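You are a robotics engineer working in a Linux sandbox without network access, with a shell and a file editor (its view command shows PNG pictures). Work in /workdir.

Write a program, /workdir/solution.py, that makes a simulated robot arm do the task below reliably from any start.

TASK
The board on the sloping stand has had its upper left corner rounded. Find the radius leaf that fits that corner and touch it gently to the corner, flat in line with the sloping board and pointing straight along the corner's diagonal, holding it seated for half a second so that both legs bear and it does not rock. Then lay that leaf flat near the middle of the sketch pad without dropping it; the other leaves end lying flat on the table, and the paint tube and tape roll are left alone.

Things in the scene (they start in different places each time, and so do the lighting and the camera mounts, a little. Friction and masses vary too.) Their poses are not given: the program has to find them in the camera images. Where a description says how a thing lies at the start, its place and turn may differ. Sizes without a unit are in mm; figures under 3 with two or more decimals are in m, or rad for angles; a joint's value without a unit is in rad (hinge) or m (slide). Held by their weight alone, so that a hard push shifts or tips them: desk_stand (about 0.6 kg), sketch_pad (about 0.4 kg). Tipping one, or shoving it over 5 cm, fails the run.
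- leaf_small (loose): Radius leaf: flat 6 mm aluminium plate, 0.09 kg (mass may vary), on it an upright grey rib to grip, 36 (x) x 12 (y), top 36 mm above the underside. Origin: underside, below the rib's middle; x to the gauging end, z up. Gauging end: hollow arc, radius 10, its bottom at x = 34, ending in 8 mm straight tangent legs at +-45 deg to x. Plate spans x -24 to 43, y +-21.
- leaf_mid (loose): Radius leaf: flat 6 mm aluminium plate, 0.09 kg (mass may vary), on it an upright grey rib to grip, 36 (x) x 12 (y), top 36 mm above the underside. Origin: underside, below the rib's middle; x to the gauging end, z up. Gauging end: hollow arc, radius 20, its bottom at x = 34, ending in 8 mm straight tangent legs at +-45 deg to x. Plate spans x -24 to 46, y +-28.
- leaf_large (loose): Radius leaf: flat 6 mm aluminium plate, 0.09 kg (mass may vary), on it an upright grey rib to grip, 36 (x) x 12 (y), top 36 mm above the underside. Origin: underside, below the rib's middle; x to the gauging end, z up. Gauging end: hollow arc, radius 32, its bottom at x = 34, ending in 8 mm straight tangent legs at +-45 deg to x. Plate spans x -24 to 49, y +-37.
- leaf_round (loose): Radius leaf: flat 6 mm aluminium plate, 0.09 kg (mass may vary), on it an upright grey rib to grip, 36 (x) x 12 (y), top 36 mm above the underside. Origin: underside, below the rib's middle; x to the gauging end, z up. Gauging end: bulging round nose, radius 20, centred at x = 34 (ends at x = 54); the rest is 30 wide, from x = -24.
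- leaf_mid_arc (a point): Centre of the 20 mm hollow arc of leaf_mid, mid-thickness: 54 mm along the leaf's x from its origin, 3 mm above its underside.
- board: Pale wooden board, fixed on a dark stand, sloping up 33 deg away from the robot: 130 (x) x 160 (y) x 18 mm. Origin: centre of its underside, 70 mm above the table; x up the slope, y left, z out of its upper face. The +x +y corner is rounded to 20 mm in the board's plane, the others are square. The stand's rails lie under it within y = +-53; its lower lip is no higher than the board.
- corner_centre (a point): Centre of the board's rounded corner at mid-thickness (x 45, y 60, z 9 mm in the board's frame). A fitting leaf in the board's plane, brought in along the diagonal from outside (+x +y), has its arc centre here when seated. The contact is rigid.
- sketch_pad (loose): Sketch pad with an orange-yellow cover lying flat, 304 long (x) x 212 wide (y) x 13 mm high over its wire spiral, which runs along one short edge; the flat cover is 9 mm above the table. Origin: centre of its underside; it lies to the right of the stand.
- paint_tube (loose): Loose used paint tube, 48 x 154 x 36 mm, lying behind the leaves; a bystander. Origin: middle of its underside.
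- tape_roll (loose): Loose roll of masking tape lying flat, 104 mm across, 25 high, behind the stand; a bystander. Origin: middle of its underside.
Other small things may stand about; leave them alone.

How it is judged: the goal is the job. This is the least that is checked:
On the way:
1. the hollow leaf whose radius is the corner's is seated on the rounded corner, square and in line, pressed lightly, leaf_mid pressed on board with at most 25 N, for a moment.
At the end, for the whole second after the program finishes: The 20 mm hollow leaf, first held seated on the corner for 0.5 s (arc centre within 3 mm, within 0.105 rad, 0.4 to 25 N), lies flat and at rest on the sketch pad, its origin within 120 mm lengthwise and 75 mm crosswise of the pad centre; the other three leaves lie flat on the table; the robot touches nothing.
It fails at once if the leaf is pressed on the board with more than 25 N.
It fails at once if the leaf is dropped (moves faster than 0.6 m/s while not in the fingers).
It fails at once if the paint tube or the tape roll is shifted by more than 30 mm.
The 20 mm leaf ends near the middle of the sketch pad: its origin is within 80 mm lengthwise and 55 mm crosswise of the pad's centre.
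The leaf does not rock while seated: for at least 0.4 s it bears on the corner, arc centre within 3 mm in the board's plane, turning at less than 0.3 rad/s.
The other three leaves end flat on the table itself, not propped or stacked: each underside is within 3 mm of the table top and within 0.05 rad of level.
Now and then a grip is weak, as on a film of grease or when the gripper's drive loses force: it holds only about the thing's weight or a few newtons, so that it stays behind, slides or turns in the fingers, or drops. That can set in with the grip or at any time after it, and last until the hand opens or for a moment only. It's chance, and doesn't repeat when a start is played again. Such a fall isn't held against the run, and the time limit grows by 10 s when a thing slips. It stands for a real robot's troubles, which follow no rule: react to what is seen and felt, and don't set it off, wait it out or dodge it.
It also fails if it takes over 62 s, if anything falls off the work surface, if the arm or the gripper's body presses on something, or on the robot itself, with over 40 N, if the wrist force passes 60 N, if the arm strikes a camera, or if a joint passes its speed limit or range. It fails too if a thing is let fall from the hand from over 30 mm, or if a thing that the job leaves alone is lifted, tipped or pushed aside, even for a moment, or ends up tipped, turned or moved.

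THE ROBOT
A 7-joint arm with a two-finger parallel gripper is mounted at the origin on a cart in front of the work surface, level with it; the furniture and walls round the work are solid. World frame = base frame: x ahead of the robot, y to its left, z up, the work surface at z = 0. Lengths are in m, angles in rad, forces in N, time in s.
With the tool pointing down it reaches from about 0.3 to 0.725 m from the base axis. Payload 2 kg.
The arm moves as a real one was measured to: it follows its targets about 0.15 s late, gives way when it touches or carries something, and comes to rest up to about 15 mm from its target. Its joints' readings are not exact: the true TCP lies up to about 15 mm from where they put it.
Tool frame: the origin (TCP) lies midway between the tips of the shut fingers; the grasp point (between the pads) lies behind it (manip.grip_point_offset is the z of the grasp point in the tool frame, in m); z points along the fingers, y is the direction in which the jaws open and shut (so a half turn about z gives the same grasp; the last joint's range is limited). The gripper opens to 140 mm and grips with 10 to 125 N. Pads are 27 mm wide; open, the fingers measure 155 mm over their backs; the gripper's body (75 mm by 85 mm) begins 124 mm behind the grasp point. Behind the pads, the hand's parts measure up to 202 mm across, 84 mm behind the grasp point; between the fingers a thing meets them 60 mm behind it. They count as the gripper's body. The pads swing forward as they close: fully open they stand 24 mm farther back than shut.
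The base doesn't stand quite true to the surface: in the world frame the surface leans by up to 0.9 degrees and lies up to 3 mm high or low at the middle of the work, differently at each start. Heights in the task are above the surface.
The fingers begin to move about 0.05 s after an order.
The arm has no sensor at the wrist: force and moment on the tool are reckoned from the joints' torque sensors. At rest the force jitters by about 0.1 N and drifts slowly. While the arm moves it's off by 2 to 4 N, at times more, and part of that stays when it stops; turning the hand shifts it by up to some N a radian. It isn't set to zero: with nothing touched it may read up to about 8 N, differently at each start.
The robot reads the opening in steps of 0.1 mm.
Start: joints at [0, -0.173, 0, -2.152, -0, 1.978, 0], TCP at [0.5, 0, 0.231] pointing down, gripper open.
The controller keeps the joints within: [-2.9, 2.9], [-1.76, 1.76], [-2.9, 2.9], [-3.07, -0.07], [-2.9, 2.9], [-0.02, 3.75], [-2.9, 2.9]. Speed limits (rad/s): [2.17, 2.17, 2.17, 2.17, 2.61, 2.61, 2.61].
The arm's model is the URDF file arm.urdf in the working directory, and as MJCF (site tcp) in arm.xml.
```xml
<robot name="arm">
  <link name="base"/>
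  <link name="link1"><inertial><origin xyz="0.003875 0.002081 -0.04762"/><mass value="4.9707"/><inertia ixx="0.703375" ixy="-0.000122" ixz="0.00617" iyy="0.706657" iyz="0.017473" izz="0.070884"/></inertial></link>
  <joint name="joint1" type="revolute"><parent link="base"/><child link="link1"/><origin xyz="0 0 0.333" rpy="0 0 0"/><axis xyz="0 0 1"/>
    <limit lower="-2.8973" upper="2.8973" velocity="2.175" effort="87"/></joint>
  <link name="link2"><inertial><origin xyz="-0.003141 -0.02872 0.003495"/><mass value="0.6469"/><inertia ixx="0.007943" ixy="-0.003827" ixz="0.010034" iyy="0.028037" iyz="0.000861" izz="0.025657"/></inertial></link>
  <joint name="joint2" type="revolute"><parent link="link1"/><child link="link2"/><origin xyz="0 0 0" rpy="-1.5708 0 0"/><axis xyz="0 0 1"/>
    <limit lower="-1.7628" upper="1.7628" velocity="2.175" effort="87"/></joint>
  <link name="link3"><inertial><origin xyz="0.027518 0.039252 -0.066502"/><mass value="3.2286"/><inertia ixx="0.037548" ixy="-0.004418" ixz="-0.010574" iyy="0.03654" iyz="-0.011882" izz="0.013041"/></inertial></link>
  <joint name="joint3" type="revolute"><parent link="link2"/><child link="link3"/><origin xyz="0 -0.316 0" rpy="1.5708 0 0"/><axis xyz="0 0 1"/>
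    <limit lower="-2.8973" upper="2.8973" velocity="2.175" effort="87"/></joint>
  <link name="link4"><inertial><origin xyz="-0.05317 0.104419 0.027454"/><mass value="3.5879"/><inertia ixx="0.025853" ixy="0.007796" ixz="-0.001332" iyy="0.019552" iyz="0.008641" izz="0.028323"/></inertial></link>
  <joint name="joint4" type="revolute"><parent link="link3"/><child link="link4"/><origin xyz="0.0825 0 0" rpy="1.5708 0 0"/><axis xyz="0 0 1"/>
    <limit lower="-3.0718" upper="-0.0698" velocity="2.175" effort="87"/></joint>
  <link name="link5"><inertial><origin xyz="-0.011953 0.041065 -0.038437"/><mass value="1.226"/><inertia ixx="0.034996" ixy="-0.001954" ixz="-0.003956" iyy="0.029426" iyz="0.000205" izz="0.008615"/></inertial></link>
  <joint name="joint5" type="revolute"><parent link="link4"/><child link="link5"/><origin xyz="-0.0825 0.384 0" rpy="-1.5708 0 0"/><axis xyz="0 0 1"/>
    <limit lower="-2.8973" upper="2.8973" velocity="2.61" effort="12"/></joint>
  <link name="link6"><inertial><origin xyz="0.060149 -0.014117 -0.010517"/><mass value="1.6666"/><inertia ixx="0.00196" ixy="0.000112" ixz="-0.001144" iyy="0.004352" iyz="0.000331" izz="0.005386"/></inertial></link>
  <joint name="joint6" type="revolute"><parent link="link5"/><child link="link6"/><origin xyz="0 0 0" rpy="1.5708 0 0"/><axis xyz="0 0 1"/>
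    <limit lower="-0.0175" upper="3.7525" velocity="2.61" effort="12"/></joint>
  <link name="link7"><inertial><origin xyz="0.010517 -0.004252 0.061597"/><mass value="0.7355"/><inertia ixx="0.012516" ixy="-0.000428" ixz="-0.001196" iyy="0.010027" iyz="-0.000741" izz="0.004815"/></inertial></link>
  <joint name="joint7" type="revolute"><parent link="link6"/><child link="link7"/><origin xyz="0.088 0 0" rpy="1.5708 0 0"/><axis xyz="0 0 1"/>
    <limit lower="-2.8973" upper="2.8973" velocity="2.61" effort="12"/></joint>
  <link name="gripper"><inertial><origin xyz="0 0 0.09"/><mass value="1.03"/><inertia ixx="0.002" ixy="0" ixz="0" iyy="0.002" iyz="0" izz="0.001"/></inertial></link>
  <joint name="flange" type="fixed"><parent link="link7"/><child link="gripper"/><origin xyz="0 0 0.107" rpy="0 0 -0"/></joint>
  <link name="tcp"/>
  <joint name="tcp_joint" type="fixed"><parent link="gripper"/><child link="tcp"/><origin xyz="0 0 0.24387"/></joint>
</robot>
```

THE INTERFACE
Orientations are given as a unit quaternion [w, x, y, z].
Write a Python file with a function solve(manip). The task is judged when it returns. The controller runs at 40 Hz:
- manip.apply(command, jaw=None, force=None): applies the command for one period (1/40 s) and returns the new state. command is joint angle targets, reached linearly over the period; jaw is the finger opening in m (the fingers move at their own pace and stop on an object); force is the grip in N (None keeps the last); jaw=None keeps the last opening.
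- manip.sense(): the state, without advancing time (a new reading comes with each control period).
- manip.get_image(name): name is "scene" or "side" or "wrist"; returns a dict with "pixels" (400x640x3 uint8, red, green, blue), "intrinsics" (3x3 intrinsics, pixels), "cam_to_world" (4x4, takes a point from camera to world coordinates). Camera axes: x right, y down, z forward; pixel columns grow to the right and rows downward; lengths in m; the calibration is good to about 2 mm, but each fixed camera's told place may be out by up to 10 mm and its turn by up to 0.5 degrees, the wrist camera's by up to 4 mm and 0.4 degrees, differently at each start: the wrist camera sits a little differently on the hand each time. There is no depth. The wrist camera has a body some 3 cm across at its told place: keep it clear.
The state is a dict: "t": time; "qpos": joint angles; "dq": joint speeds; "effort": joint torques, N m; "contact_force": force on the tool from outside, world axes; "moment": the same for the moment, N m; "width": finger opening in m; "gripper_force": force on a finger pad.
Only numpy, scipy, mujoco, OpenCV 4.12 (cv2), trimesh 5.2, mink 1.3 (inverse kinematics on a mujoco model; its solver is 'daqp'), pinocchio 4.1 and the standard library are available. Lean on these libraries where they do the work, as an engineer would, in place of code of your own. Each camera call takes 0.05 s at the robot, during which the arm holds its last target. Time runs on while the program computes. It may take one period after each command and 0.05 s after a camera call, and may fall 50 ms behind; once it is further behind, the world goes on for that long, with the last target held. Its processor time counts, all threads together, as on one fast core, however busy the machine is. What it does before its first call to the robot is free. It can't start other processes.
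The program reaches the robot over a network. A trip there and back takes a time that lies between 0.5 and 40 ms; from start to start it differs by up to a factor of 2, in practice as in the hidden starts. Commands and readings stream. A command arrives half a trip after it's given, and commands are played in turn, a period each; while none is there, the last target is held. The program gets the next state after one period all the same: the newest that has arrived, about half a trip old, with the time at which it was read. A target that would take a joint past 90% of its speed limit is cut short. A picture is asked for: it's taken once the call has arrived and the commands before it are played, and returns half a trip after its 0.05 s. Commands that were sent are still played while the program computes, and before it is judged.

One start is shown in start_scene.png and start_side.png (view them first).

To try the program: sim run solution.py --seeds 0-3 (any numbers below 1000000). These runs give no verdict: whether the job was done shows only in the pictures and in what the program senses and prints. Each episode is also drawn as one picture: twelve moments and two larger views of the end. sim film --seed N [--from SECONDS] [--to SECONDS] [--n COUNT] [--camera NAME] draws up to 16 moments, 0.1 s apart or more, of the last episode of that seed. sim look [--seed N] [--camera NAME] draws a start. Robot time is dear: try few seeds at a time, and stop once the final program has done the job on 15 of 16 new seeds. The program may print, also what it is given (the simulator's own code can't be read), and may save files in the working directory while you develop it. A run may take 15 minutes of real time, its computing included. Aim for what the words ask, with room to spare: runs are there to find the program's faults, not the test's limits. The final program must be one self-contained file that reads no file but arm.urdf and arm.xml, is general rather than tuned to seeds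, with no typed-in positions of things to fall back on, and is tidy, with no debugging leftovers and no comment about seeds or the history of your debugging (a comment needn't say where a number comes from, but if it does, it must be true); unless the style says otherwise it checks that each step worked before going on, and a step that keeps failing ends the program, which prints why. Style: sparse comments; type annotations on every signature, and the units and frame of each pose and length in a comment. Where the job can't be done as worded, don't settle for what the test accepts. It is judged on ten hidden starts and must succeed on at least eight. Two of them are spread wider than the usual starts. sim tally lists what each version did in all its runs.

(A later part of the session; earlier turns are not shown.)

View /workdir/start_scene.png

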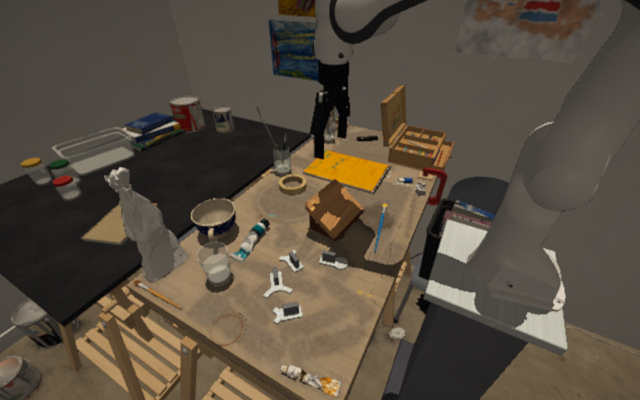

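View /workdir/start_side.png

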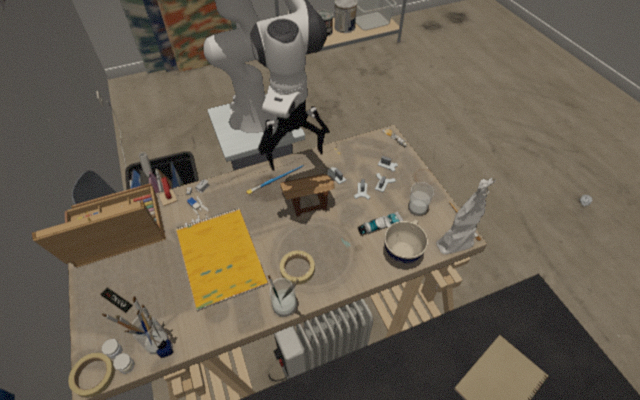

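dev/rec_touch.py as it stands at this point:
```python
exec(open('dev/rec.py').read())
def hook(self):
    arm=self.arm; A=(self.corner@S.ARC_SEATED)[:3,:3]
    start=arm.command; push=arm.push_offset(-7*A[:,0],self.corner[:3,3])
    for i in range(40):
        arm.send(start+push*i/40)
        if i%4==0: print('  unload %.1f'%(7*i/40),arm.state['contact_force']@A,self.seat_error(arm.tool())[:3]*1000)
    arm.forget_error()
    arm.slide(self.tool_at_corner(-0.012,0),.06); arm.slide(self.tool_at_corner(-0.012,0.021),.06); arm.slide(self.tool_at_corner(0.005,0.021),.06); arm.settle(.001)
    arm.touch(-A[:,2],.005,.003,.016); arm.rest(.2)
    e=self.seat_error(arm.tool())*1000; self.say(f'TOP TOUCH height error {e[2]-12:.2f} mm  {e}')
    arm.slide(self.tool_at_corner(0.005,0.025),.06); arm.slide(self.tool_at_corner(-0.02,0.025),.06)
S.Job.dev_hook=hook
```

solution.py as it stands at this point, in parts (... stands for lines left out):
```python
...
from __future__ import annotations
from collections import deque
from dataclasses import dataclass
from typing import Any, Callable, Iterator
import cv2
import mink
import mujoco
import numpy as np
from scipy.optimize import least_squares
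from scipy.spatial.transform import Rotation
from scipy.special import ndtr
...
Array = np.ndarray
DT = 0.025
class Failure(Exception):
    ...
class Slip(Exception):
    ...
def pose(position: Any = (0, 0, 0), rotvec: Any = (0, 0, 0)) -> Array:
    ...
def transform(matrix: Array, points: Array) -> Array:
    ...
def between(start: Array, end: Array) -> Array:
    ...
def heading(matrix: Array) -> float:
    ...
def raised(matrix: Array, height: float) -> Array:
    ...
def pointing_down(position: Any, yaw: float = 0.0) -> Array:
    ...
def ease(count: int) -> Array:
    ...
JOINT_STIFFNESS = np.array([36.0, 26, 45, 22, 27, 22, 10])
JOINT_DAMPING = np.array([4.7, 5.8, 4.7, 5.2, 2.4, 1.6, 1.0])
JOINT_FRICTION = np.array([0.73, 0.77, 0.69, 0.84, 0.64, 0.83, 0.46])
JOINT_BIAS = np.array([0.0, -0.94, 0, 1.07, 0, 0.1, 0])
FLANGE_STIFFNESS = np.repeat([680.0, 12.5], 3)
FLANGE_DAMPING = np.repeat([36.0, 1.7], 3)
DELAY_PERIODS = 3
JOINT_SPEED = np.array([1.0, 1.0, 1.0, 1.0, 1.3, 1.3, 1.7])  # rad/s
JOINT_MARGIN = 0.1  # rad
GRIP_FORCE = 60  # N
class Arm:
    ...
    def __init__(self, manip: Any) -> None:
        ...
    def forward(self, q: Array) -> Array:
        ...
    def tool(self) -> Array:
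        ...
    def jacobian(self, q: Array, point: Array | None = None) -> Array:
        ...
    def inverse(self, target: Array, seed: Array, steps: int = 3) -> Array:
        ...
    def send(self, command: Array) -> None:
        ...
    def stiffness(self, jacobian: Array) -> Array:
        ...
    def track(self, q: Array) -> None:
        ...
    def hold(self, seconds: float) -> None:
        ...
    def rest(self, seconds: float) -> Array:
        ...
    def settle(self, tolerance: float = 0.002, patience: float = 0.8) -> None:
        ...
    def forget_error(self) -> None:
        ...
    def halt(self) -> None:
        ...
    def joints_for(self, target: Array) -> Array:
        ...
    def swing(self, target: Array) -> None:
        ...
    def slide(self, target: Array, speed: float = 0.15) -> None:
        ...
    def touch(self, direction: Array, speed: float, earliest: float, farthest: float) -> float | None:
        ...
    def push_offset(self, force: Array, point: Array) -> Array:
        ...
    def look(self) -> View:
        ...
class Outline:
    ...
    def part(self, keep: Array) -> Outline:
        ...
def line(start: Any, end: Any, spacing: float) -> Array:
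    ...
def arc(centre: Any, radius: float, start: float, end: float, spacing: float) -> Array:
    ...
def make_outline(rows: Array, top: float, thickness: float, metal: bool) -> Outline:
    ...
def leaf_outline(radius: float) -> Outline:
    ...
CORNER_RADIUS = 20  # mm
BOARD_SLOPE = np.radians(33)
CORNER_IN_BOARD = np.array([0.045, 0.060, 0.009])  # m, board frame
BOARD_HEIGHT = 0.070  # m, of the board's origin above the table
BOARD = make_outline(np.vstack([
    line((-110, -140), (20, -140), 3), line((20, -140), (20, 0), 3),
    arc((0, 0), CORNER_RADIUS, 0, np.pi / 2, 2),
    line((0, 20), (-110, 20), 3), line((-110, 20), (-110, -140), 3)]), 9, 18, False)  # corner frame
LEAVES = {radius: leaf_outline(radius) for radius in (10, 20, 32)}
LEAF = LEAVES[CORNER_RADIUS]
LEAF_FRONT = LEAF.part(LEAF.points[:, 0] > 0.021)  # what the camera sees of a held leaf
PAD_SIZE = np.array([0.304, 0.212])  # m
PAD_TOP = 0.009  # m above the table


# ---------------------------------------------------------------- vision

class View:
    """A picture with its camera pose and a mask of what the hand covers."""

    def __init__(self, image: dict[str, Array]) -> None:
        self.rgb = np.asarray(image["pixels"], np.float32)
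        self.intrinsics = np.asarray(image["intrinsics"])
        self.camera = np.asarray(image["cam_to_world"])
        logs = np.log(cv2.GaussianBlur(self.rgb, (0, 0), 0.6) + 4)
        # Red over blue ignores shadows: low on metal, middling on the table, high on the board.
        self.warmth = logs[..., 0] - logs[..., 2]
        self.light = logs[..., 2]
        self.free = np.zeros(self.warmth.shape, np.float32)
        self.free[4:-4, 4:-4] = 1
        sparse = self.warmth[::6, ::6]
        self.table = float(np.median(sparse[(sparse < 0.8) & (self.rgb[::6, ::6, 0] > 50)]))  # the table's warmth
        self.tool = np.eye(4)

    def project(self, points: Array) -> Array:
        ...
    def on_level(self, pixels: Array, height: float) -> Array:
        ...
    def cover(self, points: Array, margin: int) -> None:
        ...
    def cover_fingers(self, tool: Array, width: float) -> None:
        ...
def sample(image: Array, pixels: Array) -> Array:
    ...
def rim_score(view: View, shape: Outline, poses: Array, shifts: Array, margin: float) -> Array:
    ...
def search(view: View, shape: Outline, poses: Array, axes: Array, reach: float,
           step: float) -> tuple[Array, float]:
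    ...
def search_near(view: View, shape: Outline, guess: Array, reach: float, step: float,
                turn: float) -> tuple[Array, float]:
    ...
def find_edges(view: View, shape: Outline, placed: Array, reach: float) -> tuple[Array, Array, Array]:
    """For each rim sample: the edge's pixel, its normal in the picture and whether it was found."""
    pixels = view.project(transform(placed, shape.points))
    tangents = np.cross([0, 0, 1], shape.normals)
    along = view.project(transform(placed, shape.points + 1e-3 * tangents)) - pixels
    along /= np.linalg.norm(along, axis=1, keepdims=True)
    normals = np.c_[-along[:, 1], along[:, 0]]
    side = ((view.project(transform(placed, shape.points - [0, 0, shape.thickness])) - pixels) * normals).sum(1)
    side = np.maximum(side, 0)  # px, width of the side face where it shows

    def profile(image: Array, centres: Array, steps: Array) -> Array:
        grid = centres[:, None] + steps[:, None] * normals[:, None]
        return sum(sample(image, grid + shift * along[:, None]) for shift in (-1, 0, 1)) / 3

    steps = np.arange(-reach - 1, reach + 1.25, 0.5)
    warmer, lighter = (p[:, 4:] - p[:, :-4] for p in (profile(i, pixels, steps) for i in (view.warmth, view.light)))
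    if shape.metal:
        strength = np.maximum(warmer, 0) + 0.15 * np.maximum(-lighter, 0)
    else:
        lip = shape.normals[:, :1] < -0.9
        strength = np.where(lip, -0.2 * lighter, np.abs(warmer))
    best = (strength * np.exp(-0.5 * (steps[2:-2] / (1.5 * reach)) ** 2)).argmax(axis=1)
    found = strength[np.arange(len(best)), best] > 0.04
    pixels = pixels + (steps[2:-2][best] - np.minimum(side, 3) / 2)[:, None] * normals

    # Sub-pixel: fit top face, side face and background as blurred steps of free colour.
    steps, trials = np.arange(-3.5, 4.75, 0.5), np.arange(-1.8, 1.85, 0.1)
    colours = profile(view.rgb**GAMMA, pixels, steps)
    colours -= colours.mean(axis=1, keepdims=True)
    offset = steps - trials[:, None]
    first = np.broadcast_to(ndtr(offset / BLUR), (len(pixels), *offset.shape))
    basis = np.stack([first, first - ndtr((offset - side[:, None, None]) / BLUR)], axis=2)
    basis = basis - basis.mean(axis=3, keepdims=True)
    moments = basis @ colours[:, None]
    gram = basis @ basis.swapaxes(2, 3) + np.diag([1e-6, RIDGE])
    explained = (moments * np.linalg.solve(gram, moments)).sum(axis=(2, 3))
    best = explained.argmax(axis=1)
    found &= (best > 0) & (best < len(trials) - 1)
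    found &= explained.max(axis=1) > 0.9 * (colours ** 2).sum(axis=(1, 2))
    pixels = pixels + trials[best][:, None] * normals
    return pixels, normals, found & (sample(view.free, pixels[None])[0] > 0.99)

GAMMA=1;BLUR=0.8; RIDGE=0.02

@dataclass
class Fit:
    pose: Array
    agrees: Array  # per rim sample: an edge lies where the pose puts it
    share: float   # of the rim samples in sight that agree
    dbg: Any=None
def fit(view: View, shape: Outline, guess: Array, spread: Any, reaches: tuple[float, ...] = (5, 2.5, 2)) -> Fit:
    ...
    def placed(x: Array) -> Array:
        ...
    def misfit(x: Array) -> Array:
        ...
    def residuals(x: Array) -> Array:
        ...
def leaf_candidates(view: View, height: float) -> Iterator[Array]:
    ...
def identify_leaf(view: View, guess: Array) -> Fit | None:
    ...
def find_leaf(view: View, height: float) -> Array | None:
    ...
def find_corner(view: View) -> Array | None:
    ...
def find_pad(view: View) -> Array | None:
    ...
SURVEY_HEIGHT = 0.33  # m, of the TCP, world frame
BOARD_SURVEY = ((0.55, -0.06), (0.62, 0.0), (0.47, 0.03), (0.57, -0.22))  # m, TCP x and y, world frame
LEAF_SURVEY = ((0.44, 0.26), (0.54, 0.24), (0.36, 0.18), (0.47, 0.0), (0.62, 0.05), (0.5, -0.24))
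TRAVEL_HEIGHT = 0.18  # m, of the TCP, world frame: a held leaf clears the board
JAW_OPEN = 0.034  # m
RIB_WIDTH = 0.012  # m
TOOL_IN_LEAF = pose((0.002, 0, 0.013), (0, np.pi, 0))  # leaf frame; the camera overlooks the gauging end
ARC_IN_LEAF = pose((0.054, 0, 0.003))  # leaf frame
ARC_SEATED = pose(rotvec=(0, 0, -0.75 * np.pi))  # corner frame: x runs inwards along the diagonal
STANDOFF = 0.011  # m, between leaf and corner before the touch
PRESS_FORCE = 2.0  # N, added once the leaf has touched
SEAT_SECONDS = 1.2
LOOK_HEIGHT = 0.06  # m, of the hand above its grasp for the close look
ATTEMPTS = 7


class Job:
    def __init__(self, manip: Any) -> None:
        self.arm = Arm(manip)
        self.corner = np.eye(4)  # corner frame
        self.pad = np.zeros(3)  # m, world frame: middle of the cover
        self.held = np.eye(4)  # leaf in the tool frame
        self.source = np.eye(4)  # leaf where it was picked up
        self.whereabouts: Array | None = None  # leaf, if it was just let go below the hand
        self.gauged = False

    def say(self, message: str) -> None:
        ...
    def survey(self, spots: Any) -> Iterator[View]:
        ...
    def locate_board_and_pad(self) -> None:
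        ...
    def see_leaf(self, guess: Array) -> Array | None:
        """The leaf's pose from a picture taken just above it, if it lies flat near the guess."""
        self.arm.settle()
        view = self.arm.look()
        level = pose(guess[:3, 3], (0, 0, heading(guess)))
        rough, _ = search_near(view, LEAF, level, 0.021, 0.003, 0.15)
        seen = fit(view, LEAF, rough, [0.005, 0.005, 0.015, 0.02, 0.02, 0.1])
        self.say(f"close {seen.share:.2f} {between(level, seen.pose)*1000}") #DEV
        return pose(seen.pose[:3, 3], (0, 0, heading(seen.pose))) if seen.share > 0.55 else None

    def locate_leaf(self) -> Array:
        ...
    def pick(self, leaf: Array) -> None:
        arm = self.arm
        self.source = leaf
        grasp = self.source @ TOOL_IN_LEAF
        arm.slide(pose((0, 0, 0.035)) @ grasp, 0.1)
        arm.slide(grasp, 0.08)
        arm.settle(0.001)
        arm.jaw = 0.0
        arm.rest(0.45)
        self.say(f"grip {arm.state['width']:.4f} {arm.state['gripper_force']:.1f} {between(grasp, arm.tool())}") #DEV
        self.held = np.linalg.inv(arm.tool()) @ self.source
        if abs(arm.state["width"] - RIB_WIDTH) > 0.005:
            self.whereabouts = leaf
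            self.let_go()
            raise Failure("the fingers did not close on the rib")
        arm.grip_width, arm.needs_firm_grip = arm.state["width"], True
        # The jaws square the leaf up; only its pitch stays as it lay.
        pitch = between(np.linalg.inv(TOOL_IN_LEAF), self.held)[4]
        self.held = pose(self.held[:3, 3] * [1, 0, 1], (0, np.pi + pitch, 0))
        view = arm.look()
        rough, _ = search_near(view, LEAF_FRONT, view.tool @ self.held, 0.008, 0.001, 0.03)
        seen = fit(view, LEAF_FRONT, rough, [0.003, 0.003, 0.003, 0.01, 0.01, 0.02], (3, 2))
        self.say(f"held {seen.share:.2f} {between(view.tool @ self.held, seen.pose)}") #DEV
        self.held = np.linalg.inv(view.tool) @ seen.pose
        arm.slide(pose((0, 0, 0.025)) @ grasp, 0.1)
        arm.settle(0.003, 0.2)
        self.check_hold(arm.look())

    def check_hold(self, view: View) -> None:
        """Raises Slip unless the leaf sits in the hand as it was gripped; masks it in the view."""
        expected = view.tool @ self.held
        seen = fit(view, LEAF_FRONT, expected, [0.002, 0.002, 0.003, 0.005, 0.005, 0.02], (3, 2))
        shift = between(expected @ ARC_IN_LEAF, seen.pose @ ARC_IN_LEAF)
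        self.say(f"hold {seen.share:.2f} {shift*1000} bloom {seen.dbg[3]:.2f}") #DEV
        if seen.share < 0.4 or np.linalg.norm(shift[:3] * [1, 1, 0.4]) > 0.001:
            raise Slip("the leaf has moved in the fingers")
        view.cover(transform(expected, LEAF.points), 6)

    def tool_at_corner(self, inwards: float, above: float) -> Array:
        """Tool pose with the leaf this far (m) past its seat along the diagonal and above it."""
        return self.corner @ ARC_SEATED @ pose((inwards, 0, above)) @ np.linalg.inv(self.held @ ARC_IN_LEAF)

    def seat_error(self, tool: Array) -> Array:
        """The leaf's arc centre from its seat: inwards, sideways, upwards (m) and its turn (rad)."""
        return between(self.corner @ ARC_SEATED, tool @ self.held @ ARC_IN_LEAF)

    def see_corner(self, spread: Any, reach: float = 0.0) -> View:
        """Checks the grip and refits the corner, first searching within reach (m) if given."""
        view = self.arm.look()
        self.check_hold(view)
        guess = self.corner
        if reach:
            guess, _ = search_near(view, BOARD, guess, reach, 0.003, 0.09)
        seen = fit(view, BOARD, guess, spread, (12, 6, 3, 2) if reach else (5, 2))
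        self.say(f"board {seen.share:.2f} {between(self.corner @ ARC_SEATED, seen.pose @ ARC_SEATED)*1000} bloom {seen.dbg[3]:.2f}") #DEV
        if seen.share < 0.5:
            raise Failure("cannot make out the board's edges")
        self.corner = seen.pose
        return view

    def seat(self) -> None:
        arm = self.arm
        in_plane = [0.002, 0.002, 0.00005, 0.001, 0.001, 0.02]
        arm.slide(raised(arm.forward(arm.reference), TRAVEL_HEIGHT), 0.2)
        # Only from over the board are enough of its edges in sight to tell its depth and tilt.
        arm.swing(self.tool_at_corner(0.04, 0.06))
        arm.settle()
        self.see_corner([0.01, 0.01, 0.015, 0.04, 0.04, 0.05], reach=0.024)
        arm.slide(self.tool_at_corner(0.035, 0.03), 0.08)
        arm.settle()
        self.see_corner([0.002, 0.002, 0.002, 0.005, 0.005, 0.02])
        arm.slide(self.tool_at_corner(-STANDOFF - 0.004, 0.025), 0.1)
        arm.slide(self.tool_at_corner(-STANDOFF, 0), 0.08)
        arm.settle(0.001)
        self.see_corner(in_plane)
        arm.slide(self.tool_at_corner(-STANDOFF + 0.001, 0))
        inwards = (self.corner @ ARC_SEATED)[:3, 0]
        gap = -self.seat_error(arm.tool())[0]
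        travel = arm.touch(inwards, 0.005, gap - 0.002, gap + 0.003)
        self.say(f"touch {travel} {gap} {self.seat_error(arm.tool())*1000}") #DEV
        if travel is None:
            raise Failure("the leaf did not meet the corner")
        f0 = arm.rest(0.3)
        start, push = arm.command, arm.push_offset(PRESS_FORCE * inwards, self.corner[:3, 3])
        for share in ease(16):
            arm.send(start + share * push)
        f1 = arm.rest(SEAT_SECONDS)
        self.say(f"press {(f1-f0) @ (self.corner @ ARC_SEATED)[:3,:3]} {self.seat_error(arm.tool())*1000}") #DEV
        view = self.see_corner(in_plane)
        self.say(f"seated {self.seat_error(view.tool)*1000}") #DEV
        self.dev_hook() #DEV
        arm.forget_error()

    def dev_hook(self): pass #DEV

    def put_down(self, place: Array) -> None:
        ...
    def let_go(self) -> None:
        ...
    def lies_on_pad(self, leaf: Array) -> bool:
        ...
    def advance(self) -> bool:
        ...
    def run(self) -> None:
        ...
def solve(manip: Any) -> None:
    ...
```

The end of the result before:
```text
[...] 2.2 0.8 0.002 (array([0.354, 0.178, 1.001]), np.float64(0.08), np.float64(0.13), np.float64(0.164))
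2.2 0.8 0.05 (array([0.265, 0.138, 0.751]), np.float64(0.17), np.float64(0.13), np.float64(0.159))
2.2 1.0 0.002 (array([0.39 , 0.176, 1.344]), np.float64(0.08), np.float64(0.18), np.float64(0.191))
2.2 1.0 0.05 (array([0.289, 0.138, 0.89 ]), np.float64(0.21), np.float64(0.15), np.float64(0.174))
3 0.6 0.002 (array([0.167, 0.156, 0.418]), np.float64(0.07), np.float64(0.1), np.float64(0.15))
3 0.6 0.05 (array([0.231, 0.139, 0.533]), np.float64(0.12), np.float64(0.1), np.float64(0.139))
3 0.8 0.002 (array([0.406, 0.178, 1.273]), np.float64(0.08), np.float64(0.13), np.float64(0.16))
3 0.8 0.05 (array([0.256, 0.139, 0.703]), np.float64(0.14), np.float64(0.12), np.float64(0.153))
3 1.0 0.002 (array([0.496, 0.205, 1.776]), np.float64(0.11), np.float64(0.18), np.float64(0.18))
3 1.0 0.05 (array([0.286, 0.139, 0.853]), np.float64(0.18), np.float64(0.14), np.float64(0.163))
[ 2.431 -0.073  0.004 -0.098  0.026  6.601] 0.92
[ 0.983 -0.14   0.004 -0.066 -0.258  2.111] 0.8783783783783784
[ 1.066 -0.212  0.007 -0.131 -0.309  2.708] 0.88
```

```bash
cd /workdir; python - <<'E'
__name__='x'
exec(open('dev/tune.py').read())
for G in (1,2.2):
    for B in (.42,.5,.56,.62,.68):
      for R in (.0003,.003):
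        S.GAMMA,S.BLUR,S.RIDGE=G,B,R; print(G,B,R,ev())
S.GAMMA,S.BLUR,S.RIDGE=2.2,.56,.002; ev(True)
# residual by place on the outline
res=[]
for k,v,P,t in data:
    f=fit(v,LEAF_FRONT,P,[.003,.003,.01,.0005,.0005,.02],(2,2)); res.append(np.where(f.agrees,f.dbg[2]-f.dbg[3],np.nan))
m=np.nanmean(res,0); n=len(m)//2
for i in range(n): print(LEAF_FRONT.points[i,:2]*1000,m[[i,i+n]].round(2),np.nanstd(res,0)[[i,i+n]].round(2))
E
```

```text
1 0.42 0.0003 (array([0.202, 0.148, 0.487]), np.float64(0.21), np.float64(0.12), np.float64(0.15))
1 0.42 0.003 (array([0.201, 0.147, 0.436]), np.float64(0.2), np.float64(0.12), np.float64(0.149))
1 0.5 0.0003 (array([0.19 , 0.156, 0.453]), np.float64(0.18), np.float64(0.1), np.float64(0.154))
1 0.5 0.003 (array([0.185, 0.154, 0.437]), np.float64(0.18), np.float64(0.1), np.float64(0.155))
1 0.56 0.0003 (array([0.174, 0.159, 0.442]), np.float64(0.17), np.float64(0.1), np.float64(0.159))
1 0.56 0.003 (array([0.18 , 0.158, 0.412]), np.float64(0.17), np.float64(0.11), np.float64(0.157))
1 0.62 0.0003 (array([0.169, 0.162, 0.388]), np.float64(0.15), np.float64(0.11), np.float64(0.168))
1 0.62 0.003 (array([0.189, 0.162, 0.463]), np.float64(0.15), np.float64(0.12), np.float64(0.164))
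1 0.68 0.0003 (array([0.267, 0.177, 0.621]), np.float64(0.13), np.float64(0.13), np.float64(0.18))
1 0.68 0.003 (array([0.209, 0.164, 0.516]), np.float64(0.13), np.float64(0.13), np.float64(0.17))
2.2 0.42 0.0003 (array([0.2  , 0.142, 0.498]), np.float64(0.16), np.float64(0.11), np.float64(0.142))
2.2 0.42 0.003 (array([0.194, 0.14 , 0.433]), np.float64(0.15), np.float64(0.11), np.float64(0.138))
2.2 0.5 0.0003 (array([0.169, 0.152, 0.375]), np.float64(0.13), np.float64(0.1), np.float64(0.145))
2.2 0.5 0.003 (array([0.175, 0.149, 0.386]), np.float64(0.13), np.float64(0.1), np.float64(0.144))
2.2 0.56 0.0003 (array([0.16 , 0.158, 0.399]), np.float64(0.11), np.float64(0.1), np.float64(0.148))
2.2 0.56 0.003 (array([0.169, 0.154, 0.38 ]), np.float64(0.12), np.float64(0.1), np.float64(0.146))
2.2 0.62 0.0003 (array([0.212, 0.163, 0.425]), np.float64(0.1), np.float64(0.1), np.float64(0.164))
2.2 0.62 0.003 (array([0.183, 0.16 , 0.451]), np.float64(0.1), np.float64(0.11), np.float64(0.151))
2.2 0.68 0.0003 (array([0.364, 0.182, 0.969]), np.float64(0.1), np.float64(0.13), np.float64(0.158))
2.2 0.68 0.003 (array([0.201, 0.161, 0.502]), np.float64(0.09), np.float64(0.11), np.float64(0.159))
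(1, 1) 8.0 [-35.387   4.305   6.248] 0.08 0.16 0.93
(1, 1) 8.8 [-35.407   4.301   6.026] 0.03 0.14 0.84
(1, 1) 12.4 [-35.464   3.809   6.73 ] 0.06 0.13 0.92
(1, 1) 13.4 [-35.377   4.088   6.226] 0.04 0.1 0.97
(1, 1) 15.0 [-35.473   4.052   6.166] 0.1 0.1 0.95
(1, 2) 28.0 [-35.709   4.323   8.206] 0.12 0.16 0.93
(1, 2) 28.7 [-35.761   4.297   8.05 ] 0.09 0.16 0.84
(1, 2) 32.3 [-36.263   3.666   6.964] 0.0 0.11 0.97
(1, 3) 40.3 [-35.512   4.342   8.037] 0.06 0.17 0.93
(1, 3) 41.0 [-35.489   4.309   8.047] 0.0 0.18 0.83
(1, 3) 44.6 [-35.844   3.676   7.314] -0.01 0.14 0.98
(1, 3) 45.6 [-35.571   3.985   7.762] 0.07 0.12 0.94
(1, 3) 47.2 [-35.544   4.027   7.973] 0.13 0.11 0.95
(1, 4) 60.2 [-36.214   4.362   6.593] 0.08 0.12 0.91
(1, 4) 61.0 [-36.205   4.366   6.511] 0.06 0.12 0.84
(2, 1) 7.2 [-36.067   0.549   6.09 ] 0.23 0.16 0.98
(2, 1) 8.0 [-36.207   0.585   5.551] 0.23 0.13 0.99
(2, 1) 11.3 [-37.084   0.594   7.519] 0.07 0.16 0.86
(2, 2) 18.9 [-36.244   0.542   7.613] 0.25 0.18 1.0
(2, 2) 19.7 [-36.4     0.606   7.019] 0.25 0.11 0.98
(2, 2) 22.9 [-36.231   0.458   7.129] 0.02 0.15 0.72
(2, 2) 23.8 [-36.223   0.32    7.527] 0.08 0.13 0.97
(2, 2) 25.4 [-36.356   0.358   7.353] 0.07 0.17 0.92
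(2, 3) 33.4 [-36.28    0.486   5.972] 0.21 0.15 1.0
(2, 3) 34.2 [-36.428   0.519   5.345] 0.21 0.14 0.98
(2, 4) 45.0 [-36.481   0.537   6.305] 0.27 0.18 1.0
(2, 4) 45.8 [-36.48    0.607   6.089] 0.31 0.12 0.99
(2, 4) 49.1 [-36.411   0.482   5.178] -0.01 0.16 0.95
(2, 4) 50.1 [-36.581   0.323   5.305] -0.0 0.15 0.95
(2, 4) 51.7 [-36.663   0.345   5.685] 0.02 0.15 0.94
(2, 5) 59.6 [-36.111   0.537   5.933] 0.21 0.17 0.99
(2, 5) 60.3 [-36.117   0.555   5.903] 0.26 0.16 1.0
(2, 5) 63.7 [-35.857   0.518   5.68 ] 0.05 0.17 0.93
(2, 5) 64.7 [-35.958   0.336   6.079] 0.08 0.17 0.9
(2, 5) 66.3 [-36.08    0.374   6.066] 0.04 0.17 0.9
(2, 6) 78.9 [-36.299   0.491   6.426] 0.26 0.17 1.0
(2, 6) 79.6 [-36.374   0.523   6.208] 0.3 0.13 1.0
[ 21.684 -15.   ] [0.11 0.26] [0.27 0.3 ]
[ 24.133 -15.   ] [0.06 0.27] [0.27 0.3 ]
[ 26.518 -16.394] [-0.26 -0.23] [0.17 0.1 ]
[ 27.218 -17.513] [-0.29 -0.24] [0.2  0.11]
[ 27.963 -18.603] [-0.16 -0.17] [0.19 0.12]
[ 28.752 -19.661] [-0.05 -0.09] [0.22 0.12]
[ 29.585 -20.686] [-0.03 -0.1 ] [0.21 0.14]
[ 30.459 -21.675] [-0.16 -0.21] [0.15 0.11]
[ 31.373 -22.627] [-0.22 -0.22] [0.15 0.11]
[ 31.797 -23.052] [-0.15 -0.18] [0.14 0.11]
[ 32.383 -23.638] [-0.09 -0.15] [0.15 0.1 ]
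[ 32.969 -24.223] [-0.05 -0.15] [0.15 0.14]
[ 33.555 -24.809] [-0.07 -0.1 ] [0.17 0.13]
[ 34.14  -25.395] [-0.08 -0.03] [0.2  0.13]
[ 34.726 -25.981] [-0.09 -0.02] [0.2  0.16]
[ 35.312 -26.567] [-0.1  -0.04] [0.23 0.15]
[ 35.898 -27.153] [-0.07 -0.02] [0.21 0.17]
[ 38.161 -27.153] [-0.13 -0.11] [0.14 0.12]
[ 38.852 -26.462] [-0.19 -0.12] [0.15 0.18]
[ 39.544 -25.77 ] [-0.15 -0.13] [0.11 0.15]
[ 40.235 -25.079] [-0.13 -0.14] [0.09 0.15]
[ 40.926 -24.387] [-0.13 -0.14] [0.1  0.14]
[ 41.618 -23.696] [-0.13 -0.17] [0.11 0.17]
[ 42.309 -23.005] [-0.12 -0.18] [0.12 0.21]
[ 43.001 -22.313] [-0.14 -0.16] [0.12 0.17]
[ 43.692 -21.622] [-0.13 -0.18] [0.12 0.17]
[ 44.383 -20.93 ] [-0.13 -0.17] [0.11 0.17]
[ 44.383 -18.668] [-0.2  -0.18] [0.17 0.09]
[ 43.797 -18.082] [-0.19 -0.19] [0.17 0.11]
[ 43.212 -17.496] [-0.18 -0.19] [0.17 0.12]
[ 42.626 -16.91 ] [-0.18 -0.2 ] [0.17 0.12]
[ 42.04  -16.324] [-0.15 -0.2 ] [0.16 0.11]
[ 41.454 -15.738] [-0.15 -0.21] [0.17 0.09]
[ 40.868 -15.152] [-0.16 -0.2 ] [0.2  0.08]
[ 40.282 -14.566] [-0.15 -0.2 ] [0.22 0.14]
[ 39.858 -14.142] [-0.14 -0.15] [0.2  0.15]
[ 38.996 -13.224] [-0.14 -0.12] [0.15 0.13]
[ 38.194 -12.254] [-0.1  -0.16] [0.14 0.16]
[ 37.454 -11.236] [-0.05 -0.08] [0.15 0.19]
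[ 36.78  -10.173] [-0.07 -0.09] [0.15 0.16]
[36.175 -9.069] [-0.13 -0.19] [0.12 0.24]
[35.639 -7.93 ] [-0.08 -0.09] [0.13 0.15]
[35.177 -6.759] [-0.01 -0.04] [0.13 0.14]
[34.789 -5.562] [-0.08 -0.09] [0.12 0.15]
[34.477 -4.342] [-0.12 -0.13] [0.1  0.13]
[34.243 -3.105] [-0.05 -0.09] [0.14 0.15]
[34.086 -1.856] [-0.01 -0.04] [0.14 0.19]
[34.009 -0.6  ] [-0.09 -0.11] [0.14 0.16]
```

```bash
cd /workdir; python - <<'E'
exec(open('dev/ed.py').read())
sub(("GAMMA=1;BLUR=0.8; RIDGE=0.02\n",""),("view.rgb**GAMMA","view.linear"),("RIDGE]","0.002]"),
("        self.intrinsics =","        self.linear = (self.rgb / 255) ** 2.2\n        self.intrinsics ="),
("class View:","BLUR = 0.55  # px, of an edge\n\n\nclass View:"),
("LEAF.points[:, 0] > 0.021","LEAF.points[:, 0] > 0.026"),
("PRESS_FORCE = 2.0","PRESS_FORCE = 0.6"),
("        self.held = np.linalg.inv(view.tool) @ seen.pose\n","        self.held = np.linalg.inv(view.tool) @ seen.pose\n        self.sightings = [self.held]\n"),
("        self.gauged = False\n","        self.sightings: list[Array] = []  # leaf in the tool frame, since it was gripped\n        self.gauged = False\n"),
("        view = self.arm.look()\n        self.check_hold(view)\n","        view = self.arm.look()\n        if check:\n            self.check_hold(view)\n        view.cover(transform(view.tool @ self.held, LEAF.points), 6)\n"),
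("reach: float = 0.0) -> View","reach: float = 0.0, check: bool = True) -> View"),
("view = self.see_corner(in_plane)","view = self.see_corner(in_plane, check=False)"),
("        self.dev_hook() #DEV\n        arm.forget_error()\n","        self.dev_hook() #DEV\n        arm.forget_error()\n        arm.slide(self.tool_at_corner(-0.016, 0.002), 0.06)\n        self.check_hold(arm.look())\n"),
("ATTEMPTS = 7","ATTEMPTS = 4"),
)
block("    def check_hold(","    def tool_at_corner(",'''    def check_hold(self, view: View) -> None:
        """Refines the leaf's pose in the hand; raises Slip unless it sits as it was gripped."""
        band = pose((0.036, 0, 0.006))  # leaf frame: the middle of what is seen
        seen = fit(view, LEAF_FRONT, view.tool @ self.held, [0.002, 0.002, 0.004, 0.002, 0.002, 0.02], (3, 2))
        held = np.linalg.inv(view.tool) @ seen.pose
        shift = between(self.sightings[0] @ band, held @ band)[:3]
        self.say(f"hold {seen.share:.2f} {shift*1000} bloom {seen.dbg[3]:.2f}") #DEV
        if seen.share < 0.4 or np.any(np.abs(shift) > [0.001, 0.0015, 0.0025]):
            raise Slip("the leaf has moved in the fingers")
        self.sightings.append(held)
        # One picture is least sure of the distance, so that is averaged along the line of sight.
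        depths = [(sighting @ band)[2, 3] for sighting in self.sightings]
        sight = (held @ band)[:3, 3] - (np.linalg.inv(view.tool) @ view.camera)[:3, 3]
        self.held = pose(sight / sight[2] * (np.mean(depths) - depths[-1])) @ held

''')
E
sed -i 's/range(40):/range(64):/; s/i\/40/i\/64/g; s/-7\*A/-5*A/; s/(7\*i/(5*i/; s/i%4==0/i%6==0/' dev/rec_touch.py
sim run dev/rec_touch.py --seeds 2-4
```

```text
seed 2: ran (36.37 s, 1.28 s of it while the program computed)
  peaks (forces smoothed over 0.04 s; joint_speed as a share of its limit): {'wrist_N': 5.91, 'joint_speed': 0.77}
  printed:
       corner 0.768288791179657 [0.471 0.016 0.07 ] -0.19999999999999996
       pad [ 0.554 -0.226] [0.213 0.296]
      0.9 s  corner at [0.515 0.069 0.102], pad at [ 0.554 -0.226  0.009]
       merit {10: 0.37, 20: 0.94, 32: 0.24} [0.397 0.403]
      2.7 s  leaf at [0.398 0.404 0.003], heading -1.19
      6.2 s  close 0.84 [-13.903  -5.128   3.659  -6.322 -13.017  18.623]
      8.2 s  grip 0.0093 61.1 [ 0.     0.    -0.001 -0.001  0.001 -0.001]
      8.2 s  held 1.00 [-0.001  0.001  0.003  0.009  0.001 -0.005]
      9.0 s  hold 0.88 [-0.168 -0.077 -0.757] bloom 0.13
     12.2 s  hold 0.86 [-0.08   0.058 -0.301] bloom 0.01
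     12.2 s  board 0.85 [-10.852 -10.772   6.239  -8.982  24.09   13.862] bloom -0.19
     13.2 s  hold 0.84 [-0.132 -0.101 -0.464] bloom -0.00
     13.2 s  board 0.85 [ 0.286 -0.826 -0.695 -2.359  1.671  1.206] bloom 0.07
     14.8 s  hold 0.88 [ 0.119  0.034 -0.152] bloom 0.10
     14.8 s  board 0.92 [ 0.965  0.652 -0.    -0.019  0.257  0.537] bloom 0.10
     17.3 s  touch 0.010466152742423431 0.01032594417471755 [ 0.121 -0.087  0.055 -0.13   1.436 -0.244]
     19.2 s  press [-1.003  0.25  -0.057] [ 0.19  -0.123  0.211 -0.05   2.486 -0.273]
     19.3 s  board 0.87 [ 0.097 -0.119  0.    -0.016  0.173 -1.02 ] bloom 0.07
     19.3 s  seated [ 0.122 -0.002  0.204 -0.041  2.267  0.751]
      unload 0.0 [ 0.993 -2.202 -4.319] [ 0.111 -0.008  0.21 ]
      unload 0.5 [ 1.094 -2.004 -4.733] [0.102 0.024 0.211]
      unload 0.9 [ 2.072 -2.447 -4.147] [ 0.044 -0.01   0.217]
      unload 1.4 [ 2.33  -2.143 -4.264] [-0.044  0.016  0.255]
      unload 1.9 [ 2.197 -2.27  -4.622] [-0.608  0.183  0.43 ]
      unload 2.3 [ 3.041 -2.984 -4.793] [-1.816  0.097  0.726]
      unload 2.8 [ 3.617 -2.44  -3.886] [-3.066 -0.104  0.998]
      unload 3.3 [ 2.973 -1.805 -3.728] [-4.266 -0.318  1.213]
      unload 3.8 [ 1.454 -1.475 -4.131] [-5.497 -0.49   1.451]
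      unload 4.2 [ 2.312 -1.351 -3.903] [-6.721 -0.73   1.691]
      unload 4.7 [ 2.555 -1.999 -3.737] [-7.952 -0.895  1.945]
     26.8 s  TOP TOUCH height error -11.51 mm  [ 4.873 -0.117  0.486 -0.444  0.231 -0.178]
     29.0 s  hold 0.87 [ 0.284 -0.038 -0.371] bloom 0.12
     33.7 s  down 0.023042794631362024
     35.0 s  close 0.81 [  1.526  -0.292  -1.929   6.593 -11.791   4.085]
     35.0 s  done: the leaf lies on the pad
    saved run 3
seed 3: ran (46.68 s, 1.07 s of it while the program computed)
  peaks (forces smoothed over 0.04 s; joint_speed as a share of its limit): {'wrist_N': 10.19, 'joint_speed': 0.75}
  printed:
       corner 0.8462647199630737 [ 0.572 -0.002  0.07 ] 0.012499999999999999
       pad [ 0.54  -0.286] [0.217 0.3  ]
      0.9 s  corner at [0.604 0.058 0.102], pad at [ 0.54  -0.286  0.009]
       merit {10: 0.24, 20: 1.0, 32: 0.29} [0.445 0.378]
      2.6 s  leaf at [ 0.447  0.378 -0.001], heading -2.02
      5.3 s  close 0.94 [-7.774 -9.055  5.693 19.013  8.686  9.048]
      7.2 s  grip 0.0090 60.9 [ 0.    -0.    -0.001 -0.     0.001 -0.   ]
      7.2 s  held 1.00 [ 0.     0.002  0.     0.006 -0.001  0.   ]
      8.0 s  hold 1.00 [-0.112 -0.014 -0.183] bloom 0.10
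     11.1 s  hold 1.00 [ 0.489 -0.152  1.453] bloom 0.08
     11.1 s  board 0.83 [-12.288 -11.197   6.212   7.33   23.919   9.968] bloom 0.23
     12.1 s  hold 0.88 [ 0.142 -0.019  0.759] bloom 0.11
     12.1 s  board 0.88 [ 0.212 -0.788  0.759  2.096  1.311  0.617] bloom -0.07
     12.5 s  the grip has lost its force
     17.6 s  down 0.0334727086304655
     19.1 s  close 0.98 [ 0.751 11.683  7.298  9.076 -7.024 -7.083]
     21.0 s  grip 0.0092 60.9 [-0.  0. -0.  0. -0. -0.]
     21.0 s  held 1.00 [0.    0.002 0.001 0.005 0.002 0.002]
     21.8 s  hold 1.00 [-0.044  0.01   0.078] bloom 0.04
     24.9 s  hold 0.98 [ 0.404 -0.163  1.203] bloom 0.08
     24.9 s  board 0.87 [-0.391  0.3    1.103 12.425 14.155 -1.395] bloom -0.05
     25.8 s  hold 0.99 [0.171 0.243 0.6  ] bloom 0.10
     25.8 s  board 0.86 [ 0.484 -0.769 -0.536 -3.472 -2.67   1.558] bloom -0.06
     27.4 s  hold 0.98 [ 0.494 -0.225  2.033] bloom 0.06
     27.4 s  board 0.90 [ 1.86   0.979  0.     0.024 -0.17   1.438] bloom -0.03
     29.9 s  touch 0.010187199133490048 0.010152639579892042 [ 0.015 -0.109 -0.045 -0.603  1.408  3.117]
     31.9 s  press [-0.464 -0.109  0.22 ] [ 0.178 -0.112  0.034 -0.41   2.078  2.742]
     31.9 s  board 0.87 [ 0.125 -0.06  -0.001  0.044 -0.242 -1.63 ] bloom -0.16
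     31.9 s  seated [ 0.055 -0.077  0.027 -0.497  2.338  4.403]
      unload 0.0 [-3.343  0.774  0.213] [ 0.011 -0.034  0.048]
      unload 0.5 [-3.25   0.538  0.109] [ 0.004 -0.026  0.051]
      unload 0.9 [-2.702  0.566 -0.122] [-0.047 -0.093  0.028]
      unload 1.4 [-1.539  0.435  0.331] [-0.147 -0.069  0.067]
      unload 1.9 [ 0.593 -0.143  0.47 ] [-0.768  0.123  0.239]
      unload 2.3 [0.421 0.479 0.81 ] [-2.025  0.177  0.479]
      unload 2.8 [-0.481  0.592 -0.431] [-3.243  0.137  0.617]
      unload 3.3 [-1.74   0.017 -0.811] [-4.548  0.026  0.766]
      unload 3.8 [-2.007 -0.45   0.736] [-5.817 -0.032  0.912]
      unload 4.2 [-1.231 -0.906 -2.05 ] [-7.079 -0.105  1.065]
      unload 4.7 [ 1.466  0.683 -0.92 ] [-8.331 -0.182  1.213]
     37.5 s  TOP TOUCH height error -0.72 mm  [ 4.724  0.718 11.277  2.497  0.175  0.127]
     39.5 s  hold 0.97 [ 0.603 -0.251  2.1  ] bloom 0.03
     44.0 s  down 0.020773852812517618
     45.3 s  close 0.91 [  2.037  -0.844  -0.832   6.256 -21.079  -2.4  ]
     45.3 s  done: the leaf lies on the pad
    saved run 5
seed 4: ran (36.67 s, 1.07 s of it while the program computed)
  peaks (forces smoothed over 0.04 s; joint_speed as a share of its limit): {'wrist_N': 6.93, 'joint_speed': 0.79}
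  printed:
       corner 0.9398069977760315 [ 0.678 -0.091  0.07 ] -0.20000000000000004
       pad [ 0.564 -0.335] [0.218 0.3  ]
      0.9 s  corner at [ 0.722 -0.039  0.102], pad at [ 0.564 -0.335  0.009]
       merit {10: 0.5, 20: 1.0, 32: 0.22} [0.55  0.235]
      2.6 s  leaf at [0.549 0.237 0.007], heading -2.06
      5.4 s  close 0.96 [ -7.161  -7.425  -2.675 -18.776 -17.069  17.701]
      7.5 s  grip 0.0117 7.2 [ 0.     0.    -0.001 -0.     0.001 -0.001]
      7.5 s  held 1.00 [-0.002  0.001  0.001  0.003  0.     0.003]
      7.6 s  the grip has lost its force
      8.4 s  down 0.0032246517857080215
      9.7 s  close 0.93 [  0.267  12.317   3.065  18.748 -20.807   2.283]
     11.6 s  grip 0.0094 61.3 [ 0.     0.    -0.    -0.     0.     0.001]
     11.7 s  held 1.00 [-0.001  0.001  0.     0.002 -0.002  0.006]
     12.4 s  hold 1.00 [0.034 0.015 0.192] bloom 0.03
     14.8 s  hold 0.99 [ 0.224 -0.282  1.131] bloom 0.17
     14.8 s  board 0.78 [-13.977 -11.787   6.195  -3.901   4.868  28.022] bloom -0.23
     15.9 s  hold 1.00 [0.26  0.044 1.111] bloom 0.17
     15.9 s  board 0.86 [-0.294 -0.348 -0.431  1.497 -0.412 -1.014] bloom -0.07
     17.5 s  hold 0.92 [ 0.326 -0.021  1.134] bloom 0.13
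     17.5 s  board 0.81 [ 0.302  0.403  0.    -0.008  0.065  1.117] bloom 0.03
     20.1 s  touch 0.010459429698802938 0.01057312839037483 [-0.139 -0.324 -0.41  -0.177  1.726 -0.514]
     22.0 s  press [-0.726  0.111  0.204] [-0.053 -0.411 -0.469  0.113  4.943 -0.677]
     22.1 s  board 0.87 [-0.014 -0.208 -0.003  0.051  0.177 -0.686] bloom -0.15
     22.1 s  seated [-0.026 -0.169 -0.461  0.098  4.734  0.01 ]
      unload 0.0 [ 0.552 -2.334 -0.209] [-0.011 -0.183 -0.473]
      unload 0.5 [ 0.466 -2.613 -0.113] [-0.057 -0.197 -0.463]
      unload 0.9 [ 0.813 -2.746 -0.031] [-0.13  -0.191 -0.445]
      unload 1.4 [ 1.352 -3.035 -0.059] [-0.239 -0.168 -0.434]
      unload 1.9 [ 2.016 -2.217 -0.902] [-0.602  0.142 -0.281]
      unload 2.3 [ 2.688 -1.647 -1.704] [-1.539  0.604  0.039]
      unload 2.8 [ 2.365 -1.379 -1.349] [-2.756  0.843  0.24 ]
      unload 3.3 [ 3.941 -1.342  1.308] [-3.976  1.096  0.399]
      unload 3.8 [ 3.536 -0.664  2.133] [-5.211  1.283  0.547]
      unload 4.2 [ 3.236 -0.117  0.512] [-6.405  1.551  0.699]
      unload 4.7 [ 3.574 -1.059 -1.141] [-7.661  1.773  0.875]
     27.4 s  TOP TOUCH height error 1.13 mm  [ 4.91   0.207 13.131  0.193  0.345 -0.116]
     29.3 s  hold 0.93 [ 0.575 -0.012  1.134] bloom 0.13
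     33.6 s  down 0.017424376250231244
     35.3 s  close 0.96 [  2.119  -0.578  -1.894  -6.785 -36.309  18.492]
     35.3 s  done: the leaf lies on the pad
    saved run 4
seed 2 drawn, picture: /workdir/pics/film_16_2.png
seed 3 drawn, picture: /workdir/pics/film_16_3.png
seed 4 drawn, picture: /workdir/pics/film_16_4.png
3 run
```

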